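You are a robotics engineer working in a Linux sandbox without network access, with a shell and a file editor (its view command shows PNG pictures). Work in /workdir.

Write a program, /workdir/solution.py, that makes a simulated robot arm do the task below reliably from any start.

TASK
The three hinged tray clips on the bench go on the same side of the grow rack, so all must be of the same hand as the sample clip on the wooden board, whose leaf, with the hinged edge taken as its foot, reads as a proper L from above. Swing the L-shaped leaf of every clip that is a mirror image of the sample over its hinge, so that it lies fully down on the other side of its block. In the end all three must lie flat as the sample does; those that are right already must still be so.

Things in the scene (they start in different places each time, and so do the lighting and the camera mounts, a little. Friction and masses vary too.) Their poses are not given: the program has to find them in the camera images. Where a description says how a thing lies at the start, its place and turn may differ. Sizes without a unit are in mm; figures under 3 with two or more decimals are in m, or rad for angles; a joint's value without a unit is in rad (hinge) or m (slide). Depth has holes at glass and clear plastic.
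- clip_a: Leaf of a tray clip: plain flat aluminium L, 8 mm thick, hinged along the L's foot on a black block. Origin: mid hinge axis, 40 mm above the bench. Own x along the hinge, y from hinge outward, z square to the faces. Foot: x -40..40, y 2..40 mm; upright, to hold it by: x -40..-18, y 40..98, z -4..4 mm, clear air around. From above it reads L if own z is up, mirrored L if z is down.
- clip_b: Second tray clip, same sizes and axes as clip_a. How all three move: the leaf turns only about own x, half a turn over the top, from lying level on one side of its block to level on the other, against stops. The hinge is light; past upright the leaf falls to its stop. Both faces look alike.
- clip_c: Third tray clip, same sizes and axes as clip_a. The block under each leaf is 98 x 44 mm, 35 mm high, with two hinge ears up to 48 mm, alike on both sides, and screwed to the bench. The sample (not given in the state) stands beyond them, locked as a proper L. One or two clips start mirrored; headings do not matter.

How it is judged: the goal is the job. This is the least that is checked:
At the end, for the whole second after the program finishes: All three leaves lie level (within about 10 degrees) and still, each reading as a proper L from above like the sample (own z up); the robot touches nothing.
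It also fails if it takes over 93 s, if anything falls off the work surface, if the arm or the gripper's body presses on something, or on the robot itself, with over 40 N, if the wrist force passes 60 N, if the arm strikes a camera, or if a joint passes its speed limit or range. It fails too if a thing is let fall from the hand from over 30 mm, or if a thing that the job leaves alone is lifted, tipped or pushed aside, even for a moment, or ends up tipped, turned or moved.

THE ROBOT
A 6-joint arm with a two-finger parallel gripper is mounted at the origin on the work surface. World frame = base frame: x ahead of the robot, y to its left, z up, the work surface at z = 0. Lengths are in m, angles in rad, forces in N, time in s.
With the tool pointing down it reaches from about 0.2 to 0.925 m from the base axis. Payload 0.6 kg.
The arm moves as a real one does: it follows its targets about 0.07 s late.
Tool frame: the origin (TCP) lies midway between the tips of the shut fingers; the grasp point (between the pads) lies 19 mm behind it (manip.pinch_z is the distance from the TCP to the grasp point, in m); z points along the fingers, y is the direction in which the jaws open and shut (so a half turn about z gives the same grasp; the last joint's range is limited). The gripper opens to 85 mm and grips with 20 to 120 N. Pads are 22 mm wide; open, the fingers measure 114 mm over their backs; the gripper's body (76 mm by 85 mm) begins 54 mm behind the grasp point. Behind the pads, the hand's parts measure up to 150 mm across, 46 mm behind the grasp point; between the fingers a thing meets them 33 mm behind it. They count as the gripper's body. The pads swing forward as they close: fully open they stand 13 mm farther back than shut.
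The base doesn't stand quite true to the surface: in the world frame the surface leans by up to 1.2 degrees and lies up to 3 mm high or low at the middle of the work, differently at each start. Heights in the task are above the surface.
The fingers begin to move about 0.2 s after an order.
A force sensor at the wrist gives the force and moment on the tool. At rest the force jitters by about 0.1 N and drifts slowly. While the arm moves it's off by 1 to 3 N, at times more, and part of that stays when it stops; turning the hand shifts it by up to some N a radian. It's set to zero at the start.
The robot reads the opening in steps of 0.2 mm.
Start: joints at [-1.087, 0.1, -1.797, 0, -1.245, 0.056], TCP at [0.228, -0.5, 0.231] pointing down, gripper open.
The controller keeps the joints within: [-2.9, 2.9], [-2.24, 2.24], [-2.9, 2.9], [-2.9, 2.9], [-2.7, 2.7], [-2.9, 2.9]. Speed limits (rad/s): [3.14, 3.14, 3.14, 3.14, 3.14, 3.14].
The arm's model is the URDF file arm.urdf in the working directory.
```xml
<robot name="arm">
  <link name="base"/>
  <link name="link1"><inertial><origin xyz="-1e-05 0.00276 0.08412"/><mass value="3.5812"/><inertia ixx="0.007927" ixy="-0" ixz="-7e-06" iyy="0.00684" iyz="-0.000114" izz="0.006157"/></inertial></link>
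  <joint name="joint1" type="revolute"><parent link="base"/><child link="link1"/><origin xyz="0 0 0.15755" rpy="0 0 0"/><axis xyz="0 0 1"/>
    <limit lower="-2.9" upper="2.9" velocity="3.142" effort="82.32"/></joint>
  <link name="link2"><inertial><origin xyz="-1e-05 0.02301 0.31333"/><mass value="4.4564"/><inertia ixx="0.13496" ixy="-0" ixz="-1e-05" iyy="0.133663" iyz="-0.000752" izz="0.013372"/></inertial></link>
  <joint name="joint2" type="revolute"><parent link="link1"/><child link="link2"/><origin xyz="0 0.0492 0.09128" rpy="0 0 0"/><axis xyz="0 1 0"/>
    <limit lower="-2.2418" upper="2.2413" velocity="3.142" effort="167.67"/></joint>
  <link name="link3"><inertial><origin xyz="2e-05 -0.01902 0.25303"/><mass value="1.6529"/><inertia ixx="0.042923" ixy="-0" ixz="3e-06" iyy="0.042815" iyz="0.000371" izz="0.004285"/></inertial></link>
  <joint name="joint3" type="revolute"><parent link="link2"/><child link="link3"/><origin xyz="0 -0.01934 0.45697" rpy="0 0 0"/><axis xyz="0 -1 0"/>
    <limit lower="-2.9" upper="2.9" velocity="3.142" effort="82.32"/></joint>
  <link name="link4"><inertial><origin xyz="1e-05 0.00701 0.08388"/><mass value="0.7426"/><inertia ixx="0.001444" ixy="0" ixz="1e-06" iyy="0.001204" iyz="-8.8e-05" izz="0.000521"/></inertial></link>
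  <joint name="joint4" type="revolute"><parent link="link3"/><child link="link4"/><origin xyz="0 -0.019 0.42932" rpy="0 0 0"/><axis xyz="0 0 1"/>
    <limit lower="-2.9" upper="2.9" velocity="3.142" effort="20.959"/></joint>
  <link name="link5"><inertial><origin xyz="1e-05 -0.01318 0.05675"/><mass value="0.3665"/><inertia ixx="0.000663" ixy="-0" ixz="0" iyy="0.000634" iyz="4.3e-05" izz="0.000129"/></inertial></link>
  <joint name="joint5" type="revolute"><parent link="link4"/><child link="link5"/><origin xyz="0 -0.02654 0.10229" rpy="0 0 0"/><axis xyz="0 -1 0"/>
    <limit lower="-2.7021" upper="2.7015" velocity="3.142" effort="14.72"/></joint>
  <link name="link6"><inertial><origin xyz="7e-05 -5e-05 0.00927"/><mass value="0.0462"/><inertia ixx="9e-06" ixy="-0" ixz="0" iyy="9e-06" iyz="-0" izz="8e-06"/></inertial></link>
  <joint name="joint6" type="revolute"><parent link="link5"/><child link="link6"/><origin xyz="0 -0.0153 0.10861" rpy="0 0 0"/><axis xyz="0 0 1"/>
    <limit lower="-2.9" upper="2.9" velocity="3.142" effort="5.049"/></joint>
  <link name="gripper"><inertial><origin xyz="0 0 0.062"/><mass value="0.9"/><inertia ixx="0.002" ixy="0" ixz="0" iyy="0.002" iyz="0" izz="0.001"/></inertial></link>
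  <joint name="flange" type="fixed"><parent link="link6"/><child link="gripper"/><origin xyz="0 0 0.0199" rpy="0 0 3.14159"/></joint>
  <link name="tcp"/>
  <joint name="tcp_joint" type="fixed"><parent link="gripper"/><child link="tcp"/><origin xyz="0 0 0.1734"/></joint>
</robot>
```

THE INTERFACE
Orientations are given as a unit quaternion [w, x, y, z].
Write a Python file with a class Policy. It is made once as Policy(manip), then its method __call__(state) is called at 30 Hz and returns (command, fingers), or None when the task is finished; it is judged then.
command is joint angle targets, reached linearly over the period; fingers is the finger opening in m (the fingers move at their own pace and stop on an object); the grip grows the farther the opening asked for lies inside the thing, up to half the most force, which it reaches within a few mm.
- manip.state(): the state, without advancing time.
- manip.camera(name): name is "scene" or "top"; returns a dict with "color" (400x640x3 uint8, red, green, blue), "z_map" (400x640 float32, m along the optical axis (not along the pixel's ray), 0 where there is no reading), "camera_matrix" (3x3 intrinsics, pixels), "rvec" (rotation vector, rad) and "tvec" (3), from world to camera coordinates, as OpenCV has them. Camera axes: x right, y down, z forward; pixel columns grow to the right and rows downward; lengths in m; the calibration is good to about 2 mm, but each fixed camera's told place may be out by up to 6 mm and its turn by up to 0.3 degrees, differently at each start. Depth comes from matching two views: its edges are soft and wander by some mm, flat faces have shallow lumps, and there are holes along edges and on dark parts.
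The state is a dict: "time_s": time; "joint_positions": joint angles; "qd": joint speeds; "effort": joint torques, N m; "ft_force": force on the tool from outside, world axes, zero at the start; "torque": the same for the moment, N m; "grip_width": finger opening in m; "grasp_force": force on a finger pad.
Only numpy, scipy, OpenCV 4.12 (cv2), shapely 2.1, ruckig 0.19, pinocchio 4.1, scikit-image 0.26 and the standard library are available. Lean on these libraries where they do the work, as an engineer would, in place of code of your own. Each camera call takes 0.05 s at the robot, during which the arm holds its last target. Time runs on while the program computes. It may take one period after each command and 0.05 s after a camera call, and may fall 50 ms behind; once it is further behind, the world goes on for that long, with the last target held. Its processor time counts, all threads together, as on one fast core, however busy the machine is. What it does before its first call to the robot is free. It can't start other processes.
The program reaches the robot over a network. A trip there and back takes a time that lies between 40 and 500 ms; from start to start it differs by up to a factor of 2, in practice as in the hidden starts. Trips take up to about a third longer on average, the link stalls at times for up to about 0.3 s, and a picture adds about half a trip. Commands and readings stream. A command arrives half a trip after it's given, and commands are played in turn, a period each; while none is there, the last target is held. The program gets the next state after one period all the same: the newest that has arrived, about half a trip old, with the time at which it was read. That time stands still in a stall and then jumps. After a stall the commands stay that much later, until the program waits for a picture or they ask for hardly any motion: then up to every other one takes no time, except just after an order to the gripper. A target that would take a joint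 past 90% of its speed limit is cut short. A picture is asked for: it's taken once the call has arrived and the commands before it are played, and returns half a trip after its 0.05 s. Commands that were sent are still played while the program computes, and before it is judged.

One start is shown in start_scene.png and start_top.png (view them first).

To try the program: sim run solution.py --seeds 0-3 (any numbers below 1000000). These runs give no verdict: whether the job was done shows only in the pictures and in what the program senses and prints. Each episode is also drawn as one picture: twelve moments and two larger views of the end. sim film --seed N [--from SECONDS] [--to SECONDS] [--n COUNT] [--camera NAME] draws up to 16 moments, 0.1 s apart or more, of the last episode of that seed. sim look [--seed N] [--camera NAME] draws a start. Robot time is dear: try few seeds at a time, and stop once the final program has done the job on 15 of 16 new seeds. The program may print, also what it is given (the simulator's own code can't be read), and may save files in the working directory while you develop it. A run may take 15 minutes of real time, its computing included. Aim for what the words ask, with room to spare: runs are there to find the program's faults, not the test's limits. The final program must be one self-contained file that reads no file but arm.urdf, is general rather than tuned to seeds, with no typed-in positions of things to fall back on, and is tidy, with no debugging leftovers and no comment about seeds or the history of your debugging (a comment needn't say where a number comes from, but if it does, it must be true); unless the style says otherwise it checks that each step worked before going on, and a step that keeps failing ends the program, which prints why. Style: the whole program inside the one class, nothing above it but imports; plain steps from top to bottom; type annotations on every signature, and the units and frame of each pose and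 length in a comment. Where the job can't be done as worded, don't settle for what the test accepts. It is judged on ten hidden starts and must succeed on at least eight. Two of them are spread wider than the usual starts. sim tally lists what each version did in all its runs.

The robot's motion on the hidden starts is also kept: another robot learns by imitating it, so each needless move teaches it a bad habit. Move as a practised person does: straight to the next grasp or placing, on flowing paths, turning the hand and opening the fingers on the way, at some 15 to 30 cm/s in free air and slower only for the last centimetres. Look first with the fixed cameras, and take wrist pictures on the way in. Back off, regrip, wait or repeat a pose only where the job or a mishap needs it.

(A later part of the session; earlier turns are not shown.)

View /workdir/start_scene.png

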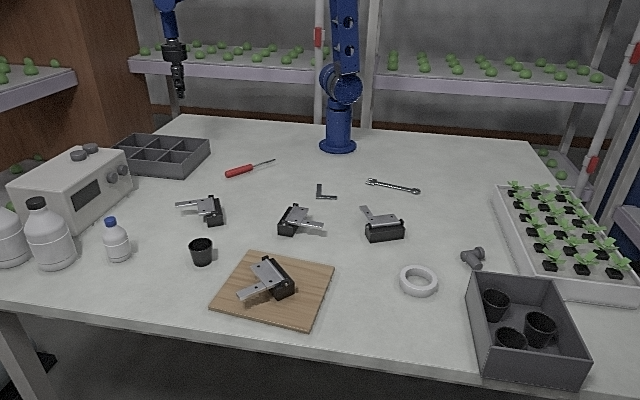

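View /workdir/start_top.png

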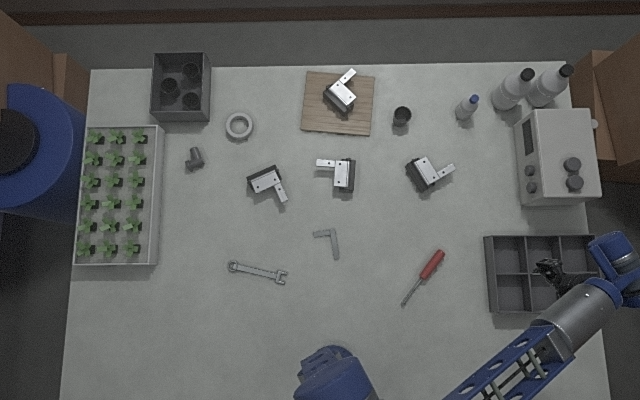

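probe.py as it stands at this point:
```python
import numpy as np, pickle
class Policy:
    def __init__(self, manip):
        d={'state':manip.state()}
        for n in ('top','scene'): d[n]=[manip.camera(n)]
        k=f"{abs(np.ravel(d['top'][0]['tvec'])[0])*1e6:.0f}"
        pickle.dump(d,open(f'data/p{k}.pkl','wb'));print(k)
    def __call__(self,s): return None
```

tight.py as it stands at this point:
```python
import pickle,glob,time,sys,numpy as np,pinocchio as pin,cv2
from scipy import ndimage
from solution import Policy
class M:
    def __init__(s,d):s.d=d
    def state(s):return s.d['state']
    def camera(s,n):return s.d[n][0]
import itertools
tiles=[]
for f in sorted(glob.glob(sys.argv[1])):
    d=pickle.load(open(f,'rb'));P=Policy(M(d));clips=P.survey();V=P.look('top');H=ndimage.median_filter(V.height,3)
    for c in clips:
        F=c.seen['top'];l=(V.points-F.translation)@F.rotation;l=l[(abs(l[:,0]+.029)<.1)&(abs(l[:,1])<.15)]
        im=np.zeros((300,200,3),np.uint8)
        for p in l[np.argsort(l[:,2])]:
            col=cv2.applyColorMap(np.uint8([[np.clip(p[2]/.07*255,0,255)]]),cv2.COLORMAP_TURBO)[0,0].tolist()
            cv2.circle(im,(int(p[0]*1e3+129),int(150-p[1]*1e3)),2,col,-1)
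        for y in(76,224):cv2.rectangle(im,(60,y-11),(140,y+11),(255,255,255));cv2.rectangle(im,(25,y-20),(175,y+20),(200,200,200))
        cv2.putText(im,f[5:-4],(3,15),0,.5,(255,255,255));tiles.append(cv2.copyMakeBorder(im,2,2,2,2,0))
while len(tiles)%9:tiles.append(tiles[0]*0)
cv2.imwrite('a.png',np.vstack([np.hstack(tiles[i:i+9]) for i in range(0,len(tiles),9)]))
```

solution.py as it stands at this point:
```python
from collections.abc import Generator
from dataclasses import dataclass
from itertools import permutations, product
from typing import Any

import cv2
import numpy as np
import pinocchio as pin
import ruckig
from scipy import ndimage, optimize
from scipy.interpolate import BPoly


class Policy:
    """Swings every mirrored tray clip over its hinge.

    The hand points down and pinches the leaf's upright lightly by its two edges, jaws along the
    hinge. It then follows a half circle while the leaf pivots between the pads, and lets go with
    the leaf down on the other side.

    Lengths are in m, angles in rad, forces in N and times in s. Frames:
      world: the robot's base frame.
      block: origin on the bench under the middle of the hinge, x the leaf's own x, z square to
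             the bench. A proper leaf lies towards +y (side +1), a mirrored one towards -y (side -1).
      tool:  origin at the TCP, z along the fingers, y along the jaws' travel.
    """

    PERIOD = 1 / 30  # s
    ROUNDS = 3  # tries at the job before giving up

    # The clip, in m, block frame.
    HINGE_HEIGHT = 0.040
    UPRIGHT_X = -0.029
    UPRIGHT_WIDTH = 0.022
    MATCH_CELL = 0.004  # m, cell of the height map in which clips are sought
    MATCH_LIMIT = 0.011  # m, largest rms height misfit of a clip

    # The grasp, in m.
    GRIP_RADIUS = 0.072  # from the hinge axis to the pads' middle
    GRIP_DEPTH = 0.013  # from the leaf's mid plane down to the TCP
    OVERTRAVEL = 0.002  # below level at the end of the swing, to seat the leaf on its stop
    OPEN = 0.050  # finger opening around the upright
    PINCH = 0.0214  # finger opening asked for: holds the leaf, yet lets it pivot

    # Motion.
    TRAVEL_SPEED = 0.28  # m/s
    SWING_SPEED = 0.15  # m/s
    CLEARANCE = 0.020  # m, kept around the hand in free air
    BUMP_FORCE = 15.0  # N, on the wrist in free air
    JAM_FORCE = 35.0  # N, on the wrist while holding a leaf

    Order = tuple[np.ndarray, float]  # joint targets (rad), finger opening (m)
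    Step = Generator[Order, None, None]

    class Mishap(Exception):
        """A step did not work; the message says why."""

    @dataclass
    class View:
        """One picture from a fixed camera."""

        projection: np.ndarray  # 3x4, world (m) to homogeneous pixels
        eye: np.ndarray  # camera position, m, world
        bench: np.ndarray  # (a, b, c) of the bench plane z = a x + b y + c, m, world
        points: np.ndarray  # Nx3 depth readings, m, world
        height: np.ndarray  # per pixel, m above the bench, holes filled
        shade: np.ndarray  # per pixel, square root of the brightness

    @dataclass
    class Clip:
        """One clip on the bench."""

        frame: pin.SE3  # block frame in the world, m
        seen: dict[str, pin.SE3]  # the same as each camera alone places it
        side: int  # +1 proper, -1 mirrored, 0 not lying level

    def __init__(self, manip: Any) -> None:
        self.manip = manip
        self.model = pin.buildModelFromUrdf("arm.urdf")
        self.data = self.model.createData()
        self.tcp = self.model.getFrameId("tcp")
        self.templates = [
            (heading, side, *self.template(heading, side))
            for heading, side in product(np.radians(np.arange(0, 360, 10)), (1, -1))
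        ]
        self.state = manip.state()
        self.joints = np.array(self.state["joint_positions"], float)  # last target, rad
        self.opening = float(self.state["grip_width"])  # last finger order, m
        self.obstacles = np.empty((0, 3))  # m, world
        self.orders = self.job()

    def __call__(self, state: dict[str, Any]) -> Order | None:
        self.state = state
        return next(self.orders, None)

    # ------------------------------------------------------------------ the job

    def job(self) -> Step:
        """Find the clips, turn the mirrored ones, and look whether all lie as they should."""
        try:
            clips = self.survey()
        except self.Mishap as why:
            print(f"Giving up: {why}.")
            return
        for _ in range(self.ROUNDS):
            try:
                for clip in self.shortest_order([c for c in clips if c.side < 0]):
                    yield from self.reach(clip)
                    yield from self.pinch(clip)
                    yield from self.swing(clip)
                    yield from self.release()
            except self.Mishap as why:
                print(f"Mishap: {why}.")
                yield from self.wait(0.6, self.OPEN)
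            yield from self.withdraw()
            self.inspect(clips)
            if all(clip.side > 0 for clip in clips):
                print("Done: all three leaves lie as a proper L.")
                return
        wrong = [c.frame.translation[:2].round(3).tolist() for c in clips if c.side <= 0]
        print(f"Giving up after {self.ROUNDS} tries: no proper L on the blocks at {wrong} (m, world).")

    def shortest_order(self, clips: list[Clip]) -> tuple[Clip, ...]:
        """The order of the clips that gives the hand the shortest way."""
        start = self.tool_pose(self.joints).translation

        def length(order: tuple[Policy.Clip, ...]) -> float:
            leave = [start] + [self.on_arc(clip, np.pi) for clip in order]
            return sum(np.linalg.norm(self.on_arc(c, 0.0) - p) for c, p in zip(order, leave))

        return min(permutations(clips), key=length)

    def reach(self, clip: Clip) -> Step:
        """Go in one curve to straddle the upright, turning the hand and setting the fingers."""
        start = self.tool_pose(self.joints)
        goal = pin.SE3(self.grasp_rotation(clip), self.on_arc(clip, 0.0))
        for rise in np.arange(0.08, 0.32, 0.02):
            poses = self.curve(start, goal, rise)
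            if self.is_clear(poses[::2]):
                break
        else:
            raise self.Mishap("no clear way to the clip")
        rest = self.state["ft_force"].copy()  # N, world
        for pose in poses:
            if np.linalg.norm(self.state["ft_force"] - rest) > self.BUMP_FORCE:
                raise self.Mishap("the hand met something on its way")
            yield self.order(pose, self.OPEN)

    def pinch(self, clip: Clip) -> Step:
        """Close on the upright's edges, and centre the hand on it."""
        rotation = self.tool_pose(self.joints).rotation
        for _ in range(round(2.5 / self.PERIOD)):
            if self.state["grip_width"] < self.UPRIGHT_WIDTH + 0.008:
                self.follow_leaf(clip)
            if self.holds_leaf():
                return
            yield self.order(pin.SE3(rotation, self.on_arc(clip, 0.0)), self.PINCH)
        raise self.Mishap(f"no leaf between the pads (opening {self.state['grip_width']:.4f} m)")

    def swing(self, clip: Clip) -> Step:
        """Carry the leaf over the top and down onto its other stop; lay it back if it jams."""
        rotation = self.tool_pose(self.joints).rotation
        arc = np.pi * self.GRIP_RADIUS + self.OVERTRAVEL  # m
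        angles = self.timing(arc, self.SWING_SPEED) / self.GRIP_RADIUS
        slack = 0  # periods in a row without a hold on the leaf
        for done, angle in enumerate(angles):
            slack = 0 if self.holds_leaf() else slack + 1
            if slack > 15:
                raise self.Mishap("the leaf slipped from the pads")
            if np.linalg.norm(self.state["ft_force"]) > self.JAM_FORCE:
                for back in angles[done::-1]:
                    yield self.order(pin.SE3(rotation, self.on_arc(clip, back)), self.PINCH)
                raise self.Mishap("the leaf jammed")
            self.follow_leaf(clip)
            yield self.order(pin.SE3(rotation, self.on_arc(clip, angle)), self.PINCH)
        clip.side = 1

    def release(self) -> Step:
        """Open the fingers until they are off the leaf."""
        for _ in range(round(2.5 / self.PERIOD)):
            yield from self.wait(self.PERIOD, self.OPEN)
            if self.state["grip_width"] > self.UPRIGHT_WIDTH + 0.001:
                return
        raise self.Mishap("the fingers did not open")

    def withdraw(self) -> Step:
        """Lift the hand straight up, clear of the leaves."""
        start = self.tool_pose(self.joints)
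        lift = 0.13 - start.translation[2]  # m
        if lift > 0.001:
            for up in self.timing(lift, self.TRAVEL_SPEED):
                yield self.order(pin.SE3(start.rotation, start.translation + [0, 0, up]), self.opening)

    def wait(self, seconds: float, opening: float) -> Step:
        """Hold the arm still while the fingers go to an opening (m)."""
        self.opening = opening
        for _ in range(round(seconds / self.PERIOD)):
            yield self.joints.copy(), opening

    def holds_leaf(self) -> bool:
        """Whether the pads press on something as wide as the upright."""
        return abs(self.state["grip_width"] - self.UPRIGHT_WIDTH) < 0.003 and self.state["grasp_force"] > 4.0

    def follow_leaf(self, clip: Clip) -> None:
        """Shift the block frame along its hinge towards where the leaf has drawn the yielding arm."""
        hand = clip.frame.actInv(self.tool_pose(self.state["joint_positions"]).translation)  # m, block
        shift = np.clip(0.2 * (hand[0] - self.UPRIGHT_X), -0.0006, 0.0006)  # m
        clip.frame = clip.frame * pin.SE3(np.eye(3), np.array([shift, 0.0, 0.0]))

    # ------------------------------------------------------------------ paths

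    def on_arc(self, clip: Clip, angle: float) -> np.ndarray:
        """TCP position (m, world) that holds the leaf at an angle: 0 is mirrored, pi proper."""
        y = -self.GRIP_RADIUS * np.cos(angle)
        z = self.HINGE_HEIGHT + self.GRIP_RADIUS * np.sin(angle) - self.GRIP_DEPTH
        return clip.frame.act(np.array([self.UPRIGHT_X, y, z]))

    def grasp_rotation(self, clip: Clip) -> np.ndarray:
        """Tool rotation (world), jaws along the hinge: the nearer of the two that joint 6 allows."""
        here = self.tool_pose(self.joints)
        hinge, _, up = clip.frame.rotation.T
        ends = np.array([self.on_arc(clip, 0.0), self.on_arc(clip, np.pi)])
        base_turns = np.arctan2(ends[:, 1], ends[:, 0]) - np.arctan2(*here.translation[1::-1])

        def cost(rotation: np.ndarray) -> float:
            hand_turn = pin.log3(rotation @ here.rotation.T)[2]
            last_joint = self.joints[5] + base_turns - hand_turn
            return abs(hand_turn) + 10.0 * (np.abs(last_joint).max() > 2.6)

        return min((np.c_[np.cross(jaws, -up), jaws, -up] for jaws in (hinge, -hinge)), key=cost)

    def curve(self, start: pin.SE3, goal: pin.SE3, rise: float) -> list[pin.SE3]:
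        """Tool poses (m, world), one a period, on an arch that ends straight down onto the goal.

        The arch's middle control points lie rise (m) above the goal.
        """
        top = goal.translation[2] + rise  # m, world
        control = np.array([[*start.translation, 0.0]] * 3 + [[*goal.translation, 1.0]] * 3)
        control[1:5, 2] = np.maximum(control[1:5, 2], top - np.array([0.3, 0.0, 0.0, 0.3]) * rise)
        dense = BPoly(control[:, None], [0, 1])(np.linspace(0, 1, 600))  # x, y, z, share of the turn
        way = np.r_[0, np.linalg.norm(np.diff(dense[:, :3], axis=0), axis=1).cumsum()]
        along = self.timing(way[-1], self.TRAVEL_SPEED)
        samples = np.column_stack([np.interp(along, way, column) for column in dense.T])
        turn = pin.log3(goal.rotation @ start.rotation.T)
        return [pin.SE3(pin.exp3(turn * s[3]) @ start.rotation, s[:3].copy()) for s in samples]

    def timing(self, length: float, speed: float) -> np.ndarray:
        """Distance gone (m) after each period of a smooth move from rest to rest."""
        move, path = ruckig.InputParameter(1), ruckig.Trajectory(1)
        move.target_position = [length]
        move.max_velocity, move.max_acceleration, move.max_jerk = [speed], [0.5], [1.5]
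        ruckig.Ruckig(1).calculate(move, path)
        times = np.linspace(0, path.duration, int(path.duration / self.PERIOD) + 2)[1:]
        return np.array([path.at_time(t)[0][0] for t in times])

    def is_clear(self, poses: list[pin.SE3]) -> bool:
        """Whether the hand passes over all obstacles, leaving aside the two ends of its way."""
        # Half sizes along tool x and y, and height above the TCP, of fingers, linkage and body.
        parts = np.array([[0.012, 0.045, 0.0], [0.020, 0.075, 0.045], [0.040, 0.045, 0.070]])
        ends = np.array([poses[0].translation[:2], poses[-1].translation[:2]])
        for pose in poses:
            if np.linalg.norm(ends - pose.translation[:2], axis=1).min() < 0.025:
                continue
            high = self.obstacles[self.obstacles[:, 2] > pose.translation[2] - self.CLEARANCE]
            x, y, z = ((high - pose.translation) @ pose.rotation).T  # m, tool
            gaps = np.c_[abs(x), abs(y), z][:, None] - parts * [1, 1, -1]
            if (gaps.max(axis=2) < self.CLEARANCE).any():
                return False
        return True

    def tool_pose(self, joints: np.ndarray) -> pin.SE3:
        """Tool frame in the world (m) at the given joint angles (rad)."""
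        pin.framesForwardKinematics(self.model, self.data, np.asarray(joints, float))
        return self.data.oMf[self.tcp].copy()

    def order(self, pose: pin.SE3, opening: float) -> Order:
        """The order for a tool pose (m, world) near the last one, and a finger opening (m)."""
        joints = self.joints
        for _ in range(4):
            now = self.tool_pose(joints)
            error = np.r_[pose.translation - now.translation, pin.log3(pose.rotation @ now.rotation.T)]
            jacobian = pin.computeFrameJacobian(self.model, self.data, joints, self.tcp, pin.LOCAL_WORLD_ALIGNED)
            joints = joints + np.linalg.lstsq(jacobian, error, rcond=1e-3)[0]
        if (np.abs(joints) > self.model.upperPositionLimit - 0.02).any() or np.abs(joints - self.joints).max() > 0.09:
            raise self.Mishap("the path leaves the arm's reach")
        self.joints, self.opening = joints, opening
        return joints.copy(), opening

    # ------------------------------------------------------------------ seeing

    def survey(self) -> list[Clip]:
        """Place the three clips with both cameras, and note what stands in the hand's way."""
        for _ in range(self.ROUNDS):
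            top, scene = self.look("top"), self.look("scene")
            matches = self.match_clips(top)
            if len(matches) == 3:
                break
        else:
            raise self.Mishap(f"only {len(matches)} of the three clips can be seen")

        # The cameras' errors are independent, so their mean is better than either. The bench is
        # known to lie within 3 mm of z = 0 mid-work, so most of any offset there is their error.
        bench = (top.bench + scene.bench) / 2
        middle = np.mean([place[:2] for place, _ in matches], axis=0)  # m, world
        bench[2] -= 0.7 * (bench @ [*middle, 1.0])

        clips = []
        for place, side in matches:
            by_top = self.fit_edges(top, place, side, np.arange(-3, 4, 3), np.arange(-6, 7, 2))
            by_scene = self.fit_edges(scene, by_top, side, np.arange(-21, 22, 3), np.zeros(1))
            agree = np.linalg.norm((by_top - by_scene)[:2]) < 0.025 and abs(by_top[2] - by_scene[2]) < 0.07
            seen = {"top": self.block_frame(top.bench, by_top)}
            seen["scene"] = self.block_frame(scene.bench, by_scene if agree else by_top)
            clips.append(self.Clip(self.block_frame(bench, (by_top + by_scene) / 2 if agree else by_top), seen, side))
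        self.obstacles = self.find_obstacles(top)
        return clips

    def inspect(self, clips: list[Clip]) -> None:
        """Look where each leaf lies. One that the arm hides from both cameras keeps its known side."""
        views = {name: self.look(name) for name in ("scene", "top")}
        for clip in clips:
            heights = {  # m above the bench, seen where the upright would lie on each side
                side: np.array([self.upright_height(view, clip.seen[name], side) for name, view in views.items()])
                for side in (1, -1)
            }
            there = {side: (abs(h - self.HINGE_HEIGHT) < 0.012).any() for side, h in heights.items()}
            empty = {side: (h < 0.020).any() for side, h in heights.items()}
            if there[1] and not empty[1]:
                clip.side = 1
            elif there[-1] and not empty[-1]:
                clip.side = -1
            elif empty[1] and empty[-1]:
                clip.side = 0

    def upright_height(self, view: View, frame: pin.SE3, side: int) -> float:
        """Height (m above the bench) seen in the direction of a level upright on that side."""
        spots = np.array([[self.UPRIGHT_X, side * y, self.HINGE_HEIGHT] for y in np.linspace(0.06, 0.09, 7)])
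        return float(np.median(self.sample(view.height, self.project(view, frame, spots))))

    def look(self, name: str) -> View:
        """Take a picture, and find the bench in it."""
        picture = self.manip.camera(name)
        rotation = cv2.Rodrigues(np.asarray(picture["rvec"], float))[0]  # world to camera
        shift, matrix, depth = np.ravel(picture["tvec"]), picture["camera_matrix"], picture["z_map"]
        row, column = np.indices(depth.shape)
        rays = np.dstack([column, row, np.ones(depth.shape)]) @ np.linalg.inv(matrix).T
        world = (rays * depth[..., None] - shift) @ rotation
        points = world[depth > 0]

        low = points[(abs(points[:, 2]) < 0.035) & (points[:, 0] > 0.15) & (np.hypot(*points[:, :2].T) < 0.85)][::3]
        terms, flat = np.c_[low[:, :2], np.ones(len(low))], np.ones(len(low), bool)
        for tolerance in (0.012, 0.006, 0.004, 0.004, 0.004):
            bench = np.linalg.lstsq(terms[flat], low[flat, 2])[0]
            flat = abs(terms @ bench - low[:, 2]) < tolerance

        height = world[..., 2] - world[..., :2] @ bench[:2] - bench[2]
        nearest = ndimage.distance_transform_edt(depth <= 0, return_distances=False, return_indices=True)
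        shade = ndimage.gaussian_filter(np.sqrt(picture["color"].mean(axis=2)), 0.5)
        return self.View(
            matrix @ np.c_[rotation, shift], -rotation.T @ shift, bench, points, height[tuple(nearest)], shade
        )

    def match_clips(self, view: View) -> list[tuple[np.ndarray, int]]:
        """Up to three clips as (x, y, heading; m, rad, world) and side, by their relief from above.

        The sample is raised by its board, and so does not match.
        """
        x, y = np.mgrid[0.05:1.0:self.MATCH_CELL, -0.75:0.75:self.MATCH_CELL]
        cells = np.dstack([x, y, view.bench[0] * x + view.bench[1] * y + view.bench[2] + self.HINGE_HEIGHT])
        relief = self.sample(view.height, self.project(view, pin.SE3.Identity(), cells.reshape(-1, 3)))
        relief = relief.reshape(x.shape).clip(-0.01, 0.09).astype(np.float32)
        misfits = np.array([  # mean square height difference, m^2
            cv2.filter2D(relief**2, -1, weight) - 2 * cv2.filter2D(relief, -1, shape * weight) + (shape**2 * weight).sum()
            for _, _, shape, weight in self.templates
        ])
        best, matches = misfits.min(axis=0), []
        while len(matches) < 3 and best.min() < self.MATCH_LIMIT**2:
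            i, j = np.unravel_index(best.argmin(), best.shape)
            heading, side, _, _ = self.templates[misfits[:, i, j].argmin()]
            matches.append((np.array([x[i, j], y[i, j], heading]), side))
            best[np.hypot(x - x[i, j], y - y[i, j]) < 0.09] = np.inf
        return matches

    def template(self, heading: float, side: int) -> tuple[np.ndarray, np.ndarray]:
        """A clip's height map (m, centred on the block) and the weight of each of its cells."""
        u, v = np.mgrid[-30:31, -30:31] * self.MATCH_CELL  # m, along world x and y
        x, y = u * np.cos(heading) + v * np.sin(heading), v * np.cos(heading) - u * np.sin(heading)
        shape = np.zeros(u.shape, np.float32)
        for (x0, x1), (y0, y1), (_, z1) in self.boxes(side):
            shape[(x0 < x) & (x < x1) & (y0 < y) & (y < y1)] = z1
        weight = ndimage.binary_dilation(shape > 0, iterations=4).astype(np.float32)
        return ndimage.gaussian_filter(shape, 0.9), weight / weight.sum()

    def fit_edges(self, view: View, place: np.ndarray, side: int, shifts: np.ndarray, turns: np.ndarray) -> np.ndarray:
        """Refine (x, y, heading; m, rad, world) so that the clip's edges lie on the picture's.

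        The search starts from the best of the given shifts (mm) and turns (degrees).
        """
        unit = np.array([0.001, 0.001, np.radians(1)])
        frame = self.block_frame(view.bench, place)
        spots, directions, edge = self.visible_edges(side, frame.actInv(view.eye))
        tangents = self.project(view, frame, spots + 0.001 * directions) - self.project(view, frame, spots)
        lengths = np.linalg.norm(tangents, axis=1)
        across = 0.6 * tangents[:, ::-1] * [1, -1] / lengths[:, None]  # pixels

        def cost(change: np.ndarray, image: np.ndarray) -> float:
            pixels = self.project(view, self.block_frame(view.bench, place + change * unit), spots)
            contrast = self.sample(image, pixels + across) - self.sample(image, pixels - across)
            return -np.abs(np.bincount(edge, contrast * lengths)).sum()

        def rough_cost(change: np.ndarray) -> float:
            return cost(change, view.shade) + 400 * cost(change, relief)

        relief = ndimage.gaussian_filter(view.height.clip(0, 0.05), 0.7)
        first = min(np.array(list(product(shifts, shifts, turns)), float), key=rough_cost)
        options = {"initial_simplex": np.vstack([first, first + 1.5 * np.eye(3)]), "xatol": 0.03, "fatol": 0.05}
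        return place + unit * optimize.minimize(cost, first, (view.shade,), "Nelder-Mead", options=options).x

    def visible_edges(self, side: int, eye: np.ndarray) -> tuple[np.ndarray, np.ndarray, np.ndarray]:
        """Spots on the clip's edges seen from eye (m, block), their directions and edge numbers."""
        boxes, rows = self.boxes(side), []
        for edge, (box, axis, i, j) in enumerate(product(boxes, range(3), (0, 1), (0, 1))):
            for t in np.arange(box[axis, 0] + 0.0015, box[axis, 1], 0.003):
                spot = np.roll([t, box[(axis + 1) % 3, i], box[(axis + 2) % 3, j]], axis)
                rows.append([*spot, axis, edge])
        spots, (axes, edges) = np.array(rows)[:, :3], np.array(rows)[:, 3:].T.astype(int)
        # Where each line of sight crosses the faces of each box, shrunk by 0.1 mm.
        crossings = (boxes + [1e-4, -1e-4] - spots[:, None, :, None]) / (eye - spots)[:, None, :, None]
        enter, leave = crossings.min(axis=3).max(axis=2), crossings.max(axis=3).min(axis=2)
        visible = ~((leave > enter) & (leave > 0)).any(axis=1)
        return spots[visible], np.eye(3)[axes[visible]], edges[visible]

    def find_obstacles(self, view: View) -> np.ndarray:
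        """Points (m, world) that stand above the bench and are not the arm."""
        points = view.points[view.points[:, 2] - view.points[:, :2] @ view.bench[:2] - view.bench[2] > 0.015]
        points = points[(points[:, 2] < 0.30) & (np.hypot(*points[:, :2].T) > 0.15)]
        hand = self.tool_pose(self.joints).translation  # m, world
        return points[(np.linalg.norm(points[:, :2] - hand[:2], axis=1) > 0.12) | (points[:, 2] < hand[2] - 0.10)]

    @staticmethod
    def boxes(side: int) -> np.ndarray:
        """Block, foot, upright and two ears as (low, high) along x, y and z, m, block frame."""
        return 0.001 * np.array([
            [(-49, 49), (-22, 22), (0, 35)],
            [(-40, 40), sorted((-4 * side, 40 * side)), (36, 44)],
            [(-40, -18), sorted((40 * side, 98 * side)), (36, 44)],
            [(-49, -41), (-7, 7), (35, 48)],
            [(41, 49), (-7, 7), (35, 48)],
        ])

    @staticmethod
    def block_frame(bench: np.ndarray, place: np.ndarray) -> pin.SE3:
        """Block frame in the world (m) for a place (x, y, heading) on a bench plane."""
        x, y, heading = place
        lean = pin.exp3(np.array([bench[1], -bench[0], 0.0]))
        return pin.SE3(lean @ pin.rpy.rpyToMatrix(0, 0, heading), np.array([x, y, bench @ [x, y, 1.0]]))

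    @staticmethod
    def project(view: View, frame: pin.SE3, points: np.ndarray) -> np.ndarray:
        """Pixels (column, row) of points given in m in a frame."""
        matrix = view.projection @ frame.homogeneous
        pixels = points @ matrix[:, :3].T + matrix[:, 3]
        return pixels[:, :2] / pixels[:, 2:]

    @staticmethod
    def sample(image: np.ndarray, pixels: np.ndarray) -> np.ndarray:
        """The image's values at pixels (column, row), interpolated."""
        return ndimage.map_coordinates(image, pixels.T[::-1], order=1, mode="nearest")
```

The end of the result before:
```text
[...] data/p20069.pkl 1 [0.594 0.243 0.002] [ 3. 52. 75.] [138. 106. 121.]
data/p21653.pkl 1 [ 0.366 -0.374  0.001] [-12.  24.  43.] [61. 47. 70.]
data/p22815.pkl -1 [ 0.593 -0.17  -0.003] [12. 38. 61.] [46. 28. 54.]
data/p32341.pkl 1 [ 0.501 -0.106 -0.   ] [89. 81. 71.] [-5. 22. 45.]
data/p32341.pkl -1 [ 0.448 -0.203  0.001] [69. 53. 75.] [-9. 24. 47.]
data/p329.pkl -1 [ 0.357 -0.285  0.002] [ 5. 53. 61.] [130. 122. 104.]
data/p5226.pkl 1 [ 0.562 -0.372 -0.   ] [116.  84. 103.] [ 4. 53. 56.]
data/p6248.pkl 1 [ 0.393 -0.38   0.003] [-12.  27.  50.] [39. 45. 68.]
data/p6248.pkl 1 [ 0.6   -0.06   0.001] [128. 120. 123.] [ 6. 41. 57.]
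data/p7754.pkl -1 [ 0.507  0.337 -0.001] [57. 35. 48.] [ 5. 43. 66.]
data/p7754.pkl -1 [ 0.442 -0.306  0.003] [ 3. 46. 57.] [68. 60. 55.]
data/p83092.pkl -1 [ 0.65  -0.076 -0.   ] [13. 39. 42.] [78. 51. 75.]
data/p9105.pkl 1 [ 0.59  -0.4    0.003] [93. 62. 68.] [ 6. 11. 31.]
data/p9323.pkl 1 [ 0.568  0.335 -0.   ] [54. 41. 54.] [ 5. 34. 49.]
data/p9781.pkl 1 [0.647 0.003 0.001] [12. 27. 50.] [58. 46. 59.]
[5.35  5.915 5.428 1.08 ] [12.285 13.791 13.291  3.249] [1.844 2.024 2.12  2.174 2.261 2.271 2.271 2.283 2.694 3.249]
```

```bash
cd /workdir; sed -i "s/sorted(glob.glob(sys.argv\[1\]))/sys.argv[1:]/; s/for y in(76,224)/for y in(56,233)/" tight.py; python tight.py data/p{10250,129,16005,16326,19256,21653,32341,7754,329}.pkl
python - <<'E'
import pickle,cv2,numpy as np
r=[pickle.load(open(f'data/p{k}.pkl','rb'))['top'][0]['color'][40:340,:,::-1] for k in (10250,129,16005,16326,19256,21653,32341,7754)]
cv2.imwrite('b.png',np.vstack([np.hstack(r[i:i+2]) for i in (0,2,4,6)]))
E
```

View /workdir/a.png

View /workdir/b.png

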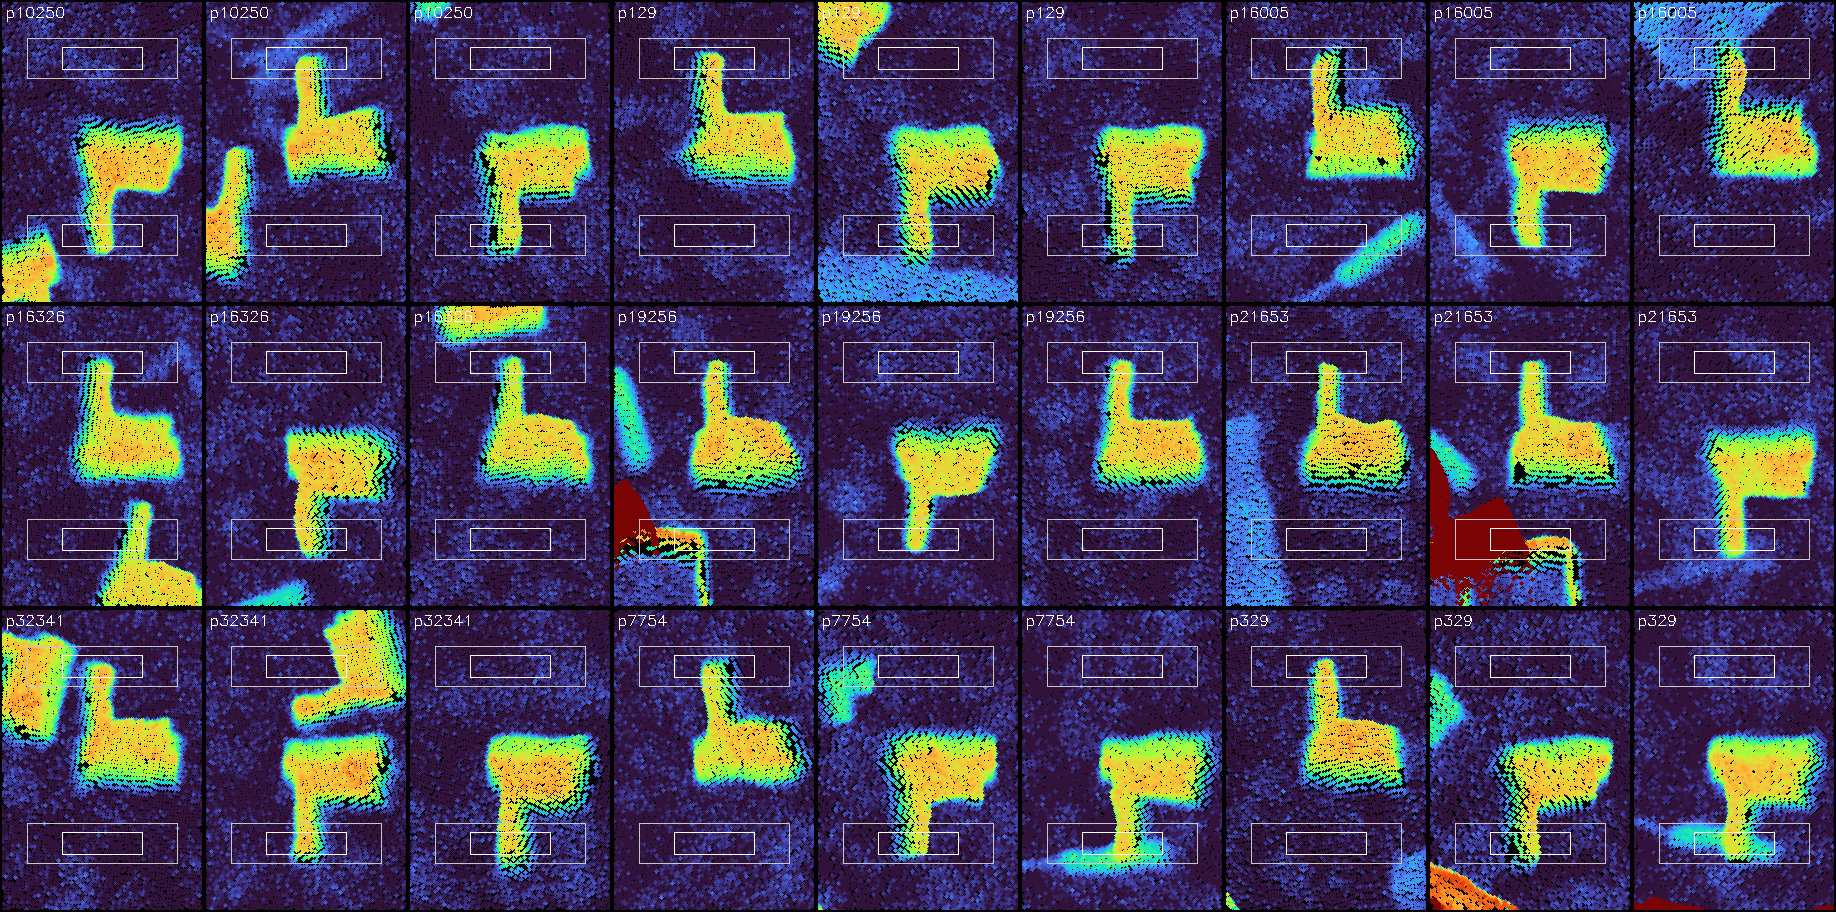

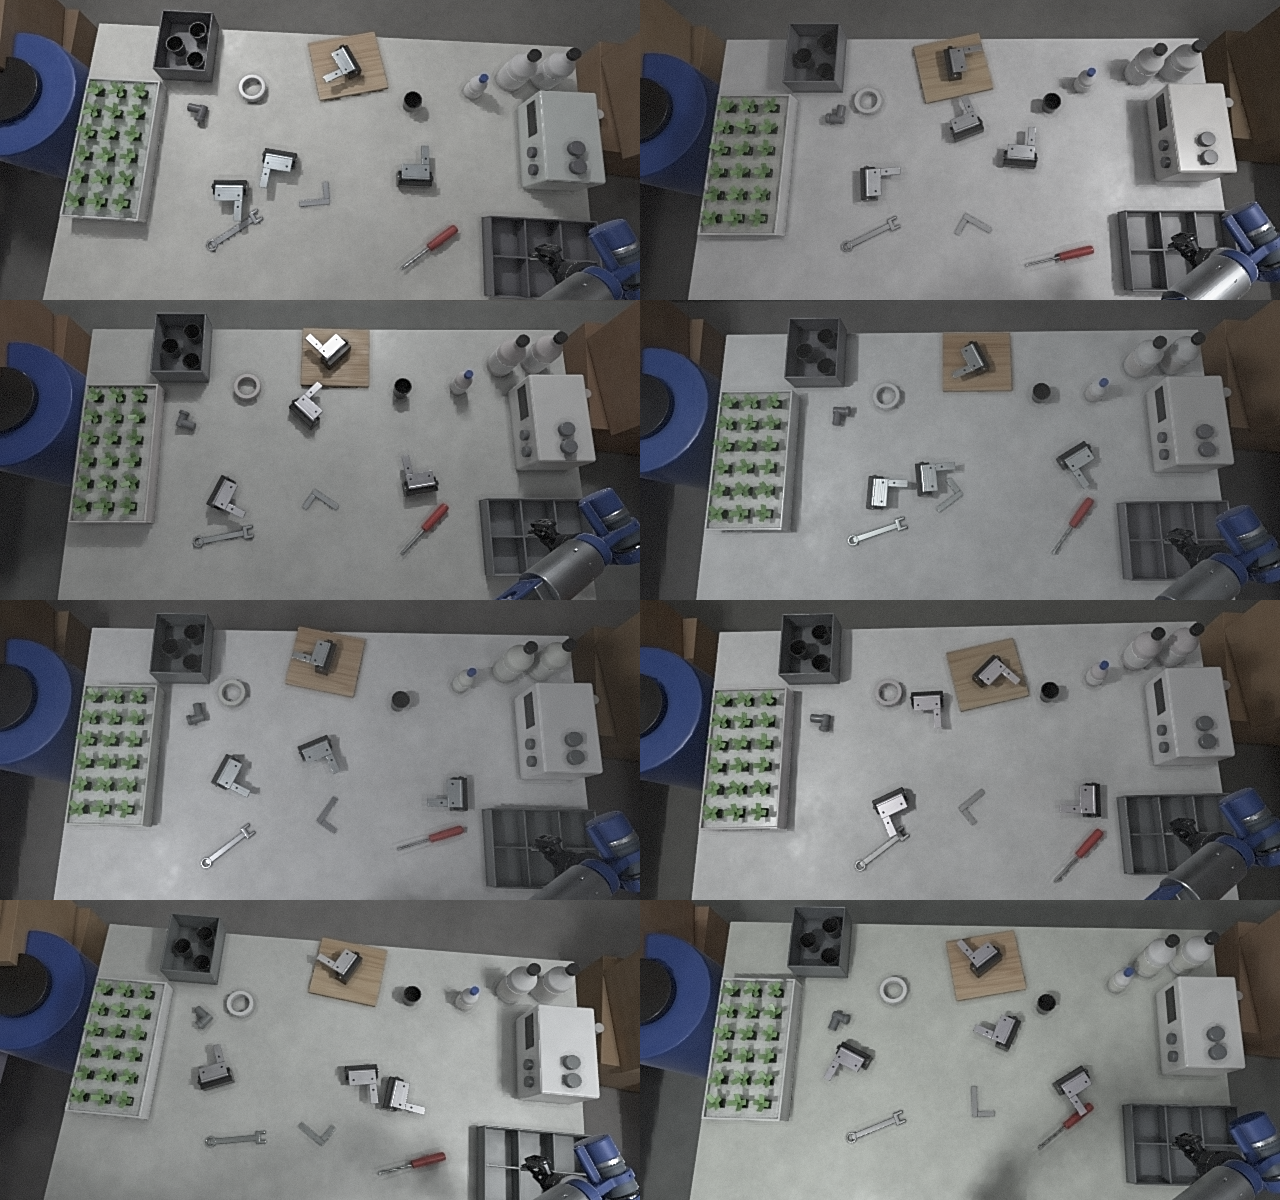

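```bash
cd /workdir; cat > edit.py <<'E'
s=open('solution.py').read()
def between(a,b,new):
    global s
    i=s.index(a);j=s.index(b,i);s=s[:i]+new+s[j:]
def rep(a,b):
    global s
    assert s.count(a)==1,a
    s=s.replace(a,b)
between('    # The grasp, in m.','    Order = ','''    # The grasp, in m. Near its tip the leaf pivots easily; there it also rolls a little on the
    # pads, which draws the hand outward and leaves the leaf higher between them.
    GRIP_RADII = (0.083, 0.077, 0.071)  # from the hinge axis to the pads' middle, best first
    END_RADIUS = 0.094  # the same at the end of the swing
    GRIP_DEPTH = 0.008  # from the leaf's mid plane down to the TCP
    OVERTRAVEL = 0.007  # below level at the end of the swing, to bring the leaf to its stop
    OPENINGS = (0.050, 0.042)  # finger opening around the upright, best first
    PINCH = 0.0214  # finger opening asked for: holds the leaf, yet lets it pivot
    LOOSE = 0.036  # finger opening to let go

    # Motion.
    TRAVEL_SPEED = 0.28  # m/s
    SWING_SPEED = 0.15  # m/s
    TRAVEL_GAP = 0.040  # m, kept beside the hand in free air (half of it below)
    WORK_GAP = 0.010  # m, the same at a clip
    BUMP_FORCE = 15.0  # N, on the wrist in free air
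    JAM_FORCE = 42.0  # N, on the wrist while holding a leaf

''')
rep('''    def __init__(self, manip''','''    @dataclass
    class Plan:
        """How one leaf is to be turned."""

        clip: "Policy.Clip"
        radius: float  # m, from the hinge axis to the pads' middle at the pinch
        opening: float  # m, of the fingers on the way down
        end: float  # rad, angle of the swing at which the hand lets go
        cost: float  # m of travel that the departures from the best plan are worth

    def __init__(self, manip''')
rep("self.obstacles = np.empty((0, 3))  # m, world","self.clips: list[Policy.Clip] = []\n        self.clutter = np.empty((0, 3))  # points on all other things, m, world")
between('    def job(self)','    def withdraw','''    def job(self) -> Step:
        """Find the clips, turn the mirrored ones, and look whether all lie as they should."""
        try:
            self.survey()
            for _ in range(self.ROUNDS):
                try:
                    for plan in self.plan_round():
                        yield from self.reach(plan)
                        yield from self.pinch(plan)
                        yield from self.swing(plan)
                        yield from self.release()
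                except self.Mishap as why:
                    print(f"Mishap: {why}.")
                    yield from self.release()
                yield from self.withdraw()
                self.inspect()
                if all(clip.side > 0 for clip in self.clips):
                    print("Done: all three leaves lie as a proper L.")
                    return
            wrong = [clip.frame.translation[:2].round(3).tolist() for clip in self.clips if clip.side <= 0]
            print(f"Giving up: no level, proper L on the blocks at {wrong} (m, world).")
        except self.Mishap as why:
            print(f"Giving up: {why}.")

    def reach(self, plan: Plan) -> Step:
        """Go in one curve to straddle the upright, turning the hand and setting the fingers."""
        start = self.tool_pose(self.joints)
        goal = pin.SE3(self.grasp_rotation(plan), self.on_arc(plan, 0.0))
        poses = self.clear_curve(start, goal, plan.opening)
        rest = self.state["ft_force"].copy()  # N, world
        for done, pose in enumerate(poses):
            if np.linalg.norm(self.state["ft_force"] - rest) > self.BUMP_FORCE:
                raise self.Mishap("the hand met something on its way")
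            if len(poses) - done <= 8:  # the fingers start late, and so close just as the hand arrives
                opening = self.PINCH
            elif np.linalg.norm(pose.translation - start.translation) > 0.01:
                opening = plan.opening
            else:
                opening = self.opening
            yield self.order(pose, opening)

    def pinch(self, plan: Plan) -> Step:
        """Close on the upright's edges, and centre the hand on it."""
        rotation = self.tool_pose(self.joints).rotation
        for _ in range(round(2.0 / self.PERIOD)):
            if self.holds_leaf():
                return
            if self.state["grip_width"] < self.LOOSE:
                self.follow_leaf(plan.clip)
            yield self.order(pin.SE3(rotation, self.on_arc(plan, 0.0)), self.PINCH)
        plan.clip.frame.translation[2] -= 0.004  # m: the next try goes deeper
        raise self.Mishap(f"no leaf between the pads (opening {self.state['grip_width']:.4f} m)")

    def swing(self, plan: Plan) -> Step:
        """Carry the leaf over the top and down to its other stop; lay it back if it jams."""
        rotation = self.tool_pose(self.joints).rotation
        angles = self.timing(plan.end * self.END_RADIUS, self.SWING_SPEED) / self.END_RADIUS
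        slack = 0  # periods in a row without a hold on the leaf
        for done, angle in enumerate(angles):
            slack = 0 if self.holds_leaf() else slack + 1
            if slack > 15:
                raise self.Mishap("the leaf slipped from the pads")
            if np.linalg.norm(self.state["ft_force"]) > self.JAM_FORCE:
                for back in angle - self.timing(angle * self.END_RADIUS, self.SWING_SPEED) / self.END_RADIUS:
                    yield self.order(pin.SE3(rotation, self.on_arc(plan, back)), self.PINCH)
                raise self.Mishap("the leaf jammed")
            self.follow_leaf(plan.clip)
            yield self.order(pin.SE3(rotation, self.on_arc(plan, angle)), self.PINCH)
        plan.clip.side = 1

    def release(self) -> Step:
        """Hold still and open the fingers until they are off the leaf."""
        self.opening = max(self.opening, self.LOOSE)
        for _ in range(round(2.5 / self.PERIOD)):
            yield self.joints.copy(), self.opening
            if self.state["grip_width"] > self.UPRIGHT_WIDTH + 0.001:
                return
        raise self.Mishap("the fingers did not open")

''')
rep("for done, angle in enumerate(angles)","for angle in angles")
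between('    def wait(','    def holds_leaf','')
between('    # ------------------------------------------------------------------ paths','    def grasp_rotation','''    # ------------------------------------------------------------------ planning

    def plan_round(self) -> list[Plan]:
        """Plans for all mirrored clips, in the order that has the most room and the shortest way."""
        options = []
        for order in permutations(i for i, clip in enumerate(self.clips) if clip.side < 0):
            sides, plans = [clip.side for clip in self.clips], []
            hand, cost = self.tool_pose(self.joints).translation, 0.0  # m, world; m
            for i in order:
                plan = self.plan_swing(self.clips[i], self.obstacles(sides, without=i))
                cost += plan.cost + np.linalg.norm(self.on_arc(plan, 0.0) - hand)
                hand, sides[i] = self.on_arc(plan, plan.end), 1
                plans.append(plan)
            options.append((cost, plans))
        return min(options, key=lambda option: option[0])[1]

    def plan_swing(self, clip: Clip, obstacles: np.ndarray) -> Plan:
        """The best grasp that the obstacles (m, world) allow, and how far down the hand can go."""
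        hinge, across, up = clip.frame.rotation.T
        near = obstacles[np.linalg.norm(obstacles - clip.frame.translation, axis=1) < 0.35]
        full = np.pi + self.OVERTRAVEL / self.END_RADIUS  # rad

        def gap(plan: Policy.Plan, angle: float, opening: float) -> float:
            return self.gap(pin.SE3(np.c_[across, hinge, -up], self.on_arc(plan, angle)), opening, near)

        plans = []
        for radius, opening in product(self.GRIP_RADII, self.OPENINGS):
            plan = self.Plan(clip, radius, opening, full, 0.0)
            lack = max(0.0, self.WORK_GAP - gap(plan, 0.0, opening))  # m
            plan.cost = 100 * lack + 20 * (self.GRIP_RADII[0] - radius) + 10 * (self.OPENINGS[0] - opening)
            plans.append(plan)
        plan = min(plans, key=lambda plan: plan.cost)
        # Where something is in the hand's way, it lets go just above, and the leaf settles by itself.
        while plan.end > 0.7 * np.pi and gap(plan, plan.end, self.LOOSE) < self.WORK_GAP:
            plan.end -= 0.02
        plan.cost += 5 * (full - plan.end)
        return plan

    def obstacles(self, sides: list[int], without: int | None = None) -> np.ndarray:
        """Points (m, world) on the clutter and on the clips lying on the given sides, but for one."""
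        points = [self.clutter]
        for i, (clip, side) in enumerate(zip(self.clips, sides)):
            if i != without:
                for (x0, x1), (y0, y1), (_, z1) in self.boxes(side or 1):
                    top = np.array(list(product(np.linspace(x0, x1, 12), np.linspace(y0, y1, 8), [z1])))
                    points.append(top @ clip.frame.rotation.T + clip.frame.translation)
        return np.vstack(points)

    @staticmethod
    def gap(pose: pin.SE3, opening: float, obstacles: np.ndarray) -> float:
        """Room (m) between the hand at a tool pose and obstacles (m, world); room below counts double."""
        # Half sizes along tool x and y, and height above the TCP, of fingers, linkage and body.
        parts = np.array([[0.012, opening / 2 + 0.015, 0.0], [0.020, 0.075, 0.048], [0.038, 0.043, 0.072]])
        x, y, z = ((obstacles - pose.translation) @ pose.rotation).T[..., None]  # m, tool
        beside = np.maximum(abs(x) - parts[:, 0], abs(y) - parts[:, 1])
        return float(np.maximum(beside, 2 * (z + parts[:, 2])).min(initial=1.0))

    def on_arc(self, plan: Plan, angle: float) -> np.ndarray:
        """TCP position (m, world) at an angle (rad) of the swing: 0 is mirrored, pi proper."""
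        radius = plan.radius + (self.END_RADIUS - plan.radius) * np.clip(angle / np.pi, 0, 1) ** 1.5
        height = self.HINGE_HEIGHT + radius * np.sin(angle) - self.GRIP_DEPTH
        return plan.clip.frame.act(np.array([self.UPRIGHT_X, -radius * np.cos(angle), height]))

''')
rep("def grasp_rotation(self, clip: Clip)","def grasp_rotation(self, plan: Plan)")
rep("hinge, _, up = clip.frame.rotation.T","hinge, _, up = plan.clip.frame.rotation.T")
rep("[self.on_arc(clip, 0.0), self.on_arc(clip, np.pi)]","[self.on_arc(plan, 0.0), self.on_arc(plan, np.pi)]")
rep("    def curve(self",'''    def clear_curve(self, start: pin.SE3, goal: pin.SE3, opening: float) -> list[pin.SE3]:
        """The lowest arch between two tool poses (m, world) that clears everything on the way."""
        obstacles = self.obstacles([clip.side for clip in self.clips])
        ends = np.array([start.translation[:2], goal.translation[:2]])
        best, widest = [], 0.0
        for rise in np.arange(0.10, 0.31, 0.025):
            poses, gap = self.curve(start, goal, rise), self.TRAVEL_GAP
            for pose in poses[::2]:
                if np.linalg.norm(ends - pose.translation[:2], axis=1).min() > 0.03:
                    high = obstacles[obstacles[:, 2] > pose.translation[2] - self.TRAVEL_GAP]
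                    gap = min(gap, self.gap(pose, opening, high))
            if gap >= self.TRAVEL_GAP:
                return poses
            if gap > widest + 0.003:
                best, widest = poses, gap
        if not best:
            raise self.Mishap("no clear way to the clip")
        return best

    def curve(self''')
between('    def is_clear','    def tool_pose','')
rep("def survey(self) -> list[Clip]:","def survey(self) -> None:")
rep("        clips = []\n","")
rep('''            clips.append(self.Clip(self.block_frame(bench, (by_top + by_scene) / 2 if agree else by_top), seen, side))
        self.obstacles = self.find_obstacles(top)
        return clips
''','''            frame = self.block_frame(bench, (by_top + by_scene) / 2 if agree else by_top)
            self.clips.append(self.Clip(frame, seen, side))
        self.clutter = self.find_clutter(top, bench)
''')
rep("def inspect(self, clips: list[Clip])","def inspect(self)")
rep("        for clip in clips:\n","        for clip in self.clips:\n")
rep("elif empty[1] and empty[-1]:","elif empty[-1] and (heights[1] < 0.075).all():")
between('    def find_obstacles','    @staticmethod\n    def boxes','''    def find_clutter(self, top: View, bench: np.ndarray) -> np.ndarray:
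        """Points (m, world) above the given bench plane that belong to neither the arm nor a clip."""
        heights = top.points[:, 2] - top.points[:, :2] @ top.bench[:2] - top.bench[2]
        points = top.points[(heights > 0.015) & (heights < 0.30) & (np.hypot(*top.points[:, :2].T) > 0.15)]
        hand = self.tool_pose(self.joints).translation  # m, world
        points = points[(np.linalg.norm(points[:, :2] - hand[:2], axis=1) > 0.12) | (points[:, 2] < hand[2] - 0.10)]
        for clip in self.clips:
            local = ((points - clip.seen["top"].translation) @ clip.seen["top"].rotation)[:, None]  # m, block
            boxes = self.boxes(clip.side)
            blur = np.array([0.018, 0.018, 0.010])  # m, by which depth may smear a clip
            on_clip = (local > boxes[..., 0] - [*blur[:2], 1.0]) & (local < boxes[..., 1] + blur)
            points = points[~on_clip.all(axis=2).any(axis=1)]
        shift = np.mean([clip.frame.translation - clip.seen["top"].translation for clip in self.clips], axis=0)
        return points + shift

''')
rep("self.find_clutter(top, bench)","self.find_clutter(top)")
rep("top: View, bench: np.ndarray)","top: View)")
rep("above the given bench plane that","above the bench that")
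rep("        points = world[depth > 0]\n","        smooth = cv2.medianBlur(depth, 3)\n        points = (rays * smooth[..., None] - shift)[smooth > 0] @ rotation\n")
open('solution.py','w').write(s)
E
python edit.py; cat > offline.py <<'E'
import pickle,glob,time,sys,numpy as np,pinocchio as pin
from solution import Policy
np.set_printoptions(precision=3,suppress=True,linewidth=170)
class M:
    def __init__(s,d):s.d=d
    def state(s):return s.d['state']
    def camera(s,n):return s.d[n][0]
for f in sys.argv[1:]:
    P=Policy(M(pickle.load(open(f,'rb'))));t=time.process_time();P.survey();t1=time.process_time()
    s=[c.side for c in P.clips];P.inspect();assert s==[c.side for c in P.clips]
    t2=time.process_time();plans=P.plan_round();o=f'{f:16s} t {t1-t:.2f} {time.process_time()-t2:.2f}'
    for p in plans:
        st=P.tool_pose(P.joints);t=time.process_time();poses=P.clear_curve(st,pin.SE3(P.grasp_rotation(p),P.on_arc(p,0)),p.opening);t=time.process_time()-t
        Q=[P.order(x,.05)[0] for x in poses];R=poses[-1].rotation
        Q+=[P.order(pin.SE3(R,P.on_arc(p,a)),.02)[0] for a in np.linspace(0,p.end,70)];p.clip.side=1
        o+=f' | r{p.radius} o{p.opening} end{np.degrees(p.end):.0f} c{p.cost:.2f} zmid{poses[len(poses)//2].translation[2]:.2f} T{len(poses)/30:.1f} cpu{t:.2f} j6 {abs(np.array(Q)[:,5]).max():.1f} v{abs(np.diff(Q,axis=0)).max()*30:.1f}'
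    print(o)
E
OMP_NUM_THREADS=1 python offline.py data/p*.pkl data/?.pkl
```

```text
data/p10250.pkl  t 0.84 0.01 | r0.083 o0.05 end184 c0.00 zmid0.16 T2.6 cpu0.01 j6 0.6 v0.5 | r0.083 o0.042 end184 c0.08 zmid0.12 T2.9 cpu0.01 j6 0.6 v0.8
data/p12320.pkl  t 0.79 0.00 | r0.083 o0.05 end184 c0.00 zmid0.17 T3.4 cpu0.01 j6 1.1 v0.7
data/p129.pkl    t 0.80 0.01 | r0.083 o0.05 end184 c0.00 zmid0.17 T2.9 cpu0.01 j6 0.3 v0.5 | r0.083 o0.05 end184 c0.00 zmid0.12 T2.5 cpu0.01 j6 0.4 v0.5
data/p16005.pkl  t 0.77 0.00 | r0.083 o0.05 end184 c0.00 zmid0.17 T3.8 cpu0.01 j6 0.4 v0.9
data/p16326.pkl  t 0.79 0.00 | r0.083 o0.05 end184 c0.00 zmid0.15 T2.1 cpu0.00 j6 2.2 v1.9
data/p18708.pkl  t 0.79 0.01 | r0.083 o0.05 end184 c0.00 zmid0.16 T2.5 cpu0.01 j6 0.1 v0.5 | r0.083 o0.05 end184 c0.00 zmid0.12 T3.3 cpu0.02 j6 2.3 v1.1
data/p19256.pkl  t 0.77 0.00 | r0.083 o0.05 end184 c0.00 zmid0.17 T3.8 cpu0.01 j6 0.6 v0.8
data/p20069.pkl  t 0.76 0.00 | r0.083 o0.05 end184 c0.00 zmid0.17 T3.1 cpu0.01 j6 1.1 v0.7
data/p21653.pkl  t 0.75 0.00 | r0.083 o0.05 end184 c0.00 zmid0.19 T3.7 cpu0.02 j6 0.3 v1.0
data/p22815.pkl  t 0.75 0.01 | r0.083 o0.05 end184 c0.00 zmid0.16 T2.8 cpu0.01 j6 0.6 v0.5 | r0.083 o0.05 end184 c0.00 zmid0.12 T2.3 cpu0.01 j6 2.3 v1.4
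data/p27231.pkl  t 0.74 0.00 | r0.083 o0.05 end184 c0.00 zmid0.17 T3.8 cpu0.01 j6 0.7 v1.0
data/p32341.pkl  t 0.72 0.01 | r0.083 o0.05 end169 c1.30 zmid0.16 T2.2 cpu0.00 j6 1.6 v1.0 | r0.083 o0.05 end184 c0.00 zmid0.11 T2.8 cpu0.01 j6 1.6 v0.9
data/p329.pkl    t 0.71 0.01 | r0.083 o0.05 end184 c0.00 zmid0.15 T1.9 cpu0.00 j6 2.0 v1.9 | r0.083 o0.05 end184 c0.00 zmid0.11 T3.5 cpu0.02 j6 2.1 v0.6
data/p40011.pkl  t 0.72 0.00 | r0.083 o0.05 end184 c0.00 zmid0.16 T2.4 cpu0.00 j6 0.2 v0.5
data/p46390.pkl  t 0.74 0.00 | r0.083 o0.05 end184 c0.00 zmid0.16 T2.3 cpu0.00 j6 0.9 v0.5
data/p5211.pkl   t 0.73 0.01 | r0.083 o0.05 end184 c0.00 zmid0.17 T4.1 cpu0.01 j6 1.8 v0.8 | r0.083 o0.05 end184 c0.00 zmid0.12 T1.8 cpu0.00 j6 1.8 v0.7
data/p5226.pkl   t 0.71 0.01 | r0.083 o0.05 end184 c0.00 zmid0.17 T3.1 cpu0.01 j6 0.1 v0.5 | r0.083 o0.05 end184 c0.00 zmid0.11 T2.5 cpu0.01 j6 2.4 v1.7
data/p6248.pkl   t 0.71 0.00 | r0.083 o0.05 end184 c0.00 zmid0.17 T4.5 cpu0.01 j6 1.3 v0.8
data/p63986.pkl  t 0.74 0.01 | r0.083 o0.05 end184 c0.00 zmid0.24 T3.1 cpu0.03 j6 2.3 v1.2 | r0.083 o0.05 end184 c0.00 zmid0.11 T2.1 cpu0.01 j6 2.3 v1.0
data/p7754.pkl   t 0.74 0.01 | r0.083 o0.05 end184 c0.00 zmid0.15 T2.0 cpu0.00 j6 2.2 v2.1 | r0.083 o0.05 end184 c0.00 zmid0.12 T3.5 cpu0.02 j6 2.2 v0.6
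data/p83092.pkl  t 0.74 0.01 | r0.083 o0.05 end184 c0.00 zmid0.16 T2.5 cpu0.01 j6 0.6 v0.5 | r0.083 o0.05 end184 c0.00 zmid0.11 T2.4 cpu0.01 j6 0.5 v0.5
data/p9105.pkl   t 0.75 0.01 | r0.083 o0.05 end184 c0.00 zmid0.17 T3.1 cpu0.01 j6 0.4 v0.5 | r0.083 o0.05 end184 c0.00 zmid0.11 T2.5 cpu0.01 j6 1.8 v1.2
data/p9323.pkl   t 0.74 0.00 | r0.083 o0.05 end184 c0.00 zmid0.17 T3.8 cpu0.01 j6 2.6 v1.0
data/p9781.pkl   t 0.74 0.00 | r0.083 o0.05 end184 c0.00 zmid0.17 T4.6 cpu0.01 j6 1.8 v0.8
data/0.pkl       t 0.77 0.00 | r0.083 o0.05 end184 c0.00 zmid0.17 T4.1 cpu0.01 j6 2.0 v0.8
data/1.pkl       t 0.78 0.00 | r0.083 o0.05 end184 c0.00 zmid0.16 T2.5 cpu0.01 j6 0.5 v0.6
data/2.pkl       t 0.73 0.01 | r0.083 o0.05 end184 c0.00 zmid0.15 T2.1 cpu0.00 j6 2.3 v2.0 | r0.083 o0.05 end184 c0.00 zmid0.12 T3.6 cpu0.02 j6 2.3 v0.6
data/3.pkl       t 0.74 0.01 | r0.083 o0.05 end184 c0.00 zmid0.17 T3.6 cpu0.01 j6 0.6 v0.6 | r0.083 o0.05 end184 c0.00 zmid0.12 T2.1 cpu0.01 j6 1.1 v0.5
data/4.pkl       t 0.75 0.01 | r0.083 o0.05 end184 c0.00 zmid0.15 T2.0 cpu0.00 j6 2.1 v2.0 | r0.083 o0.05 end184 c0.00 zmid0.11 T2.0 cpu0.00 j6 2.1 v0.5
data/5.pkl       t 0.76 0.00 | r0.083 o0.05 end184 c0.00 zmid0.17 T4.5 cpu0.01 j6 1.1 v0.9
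```

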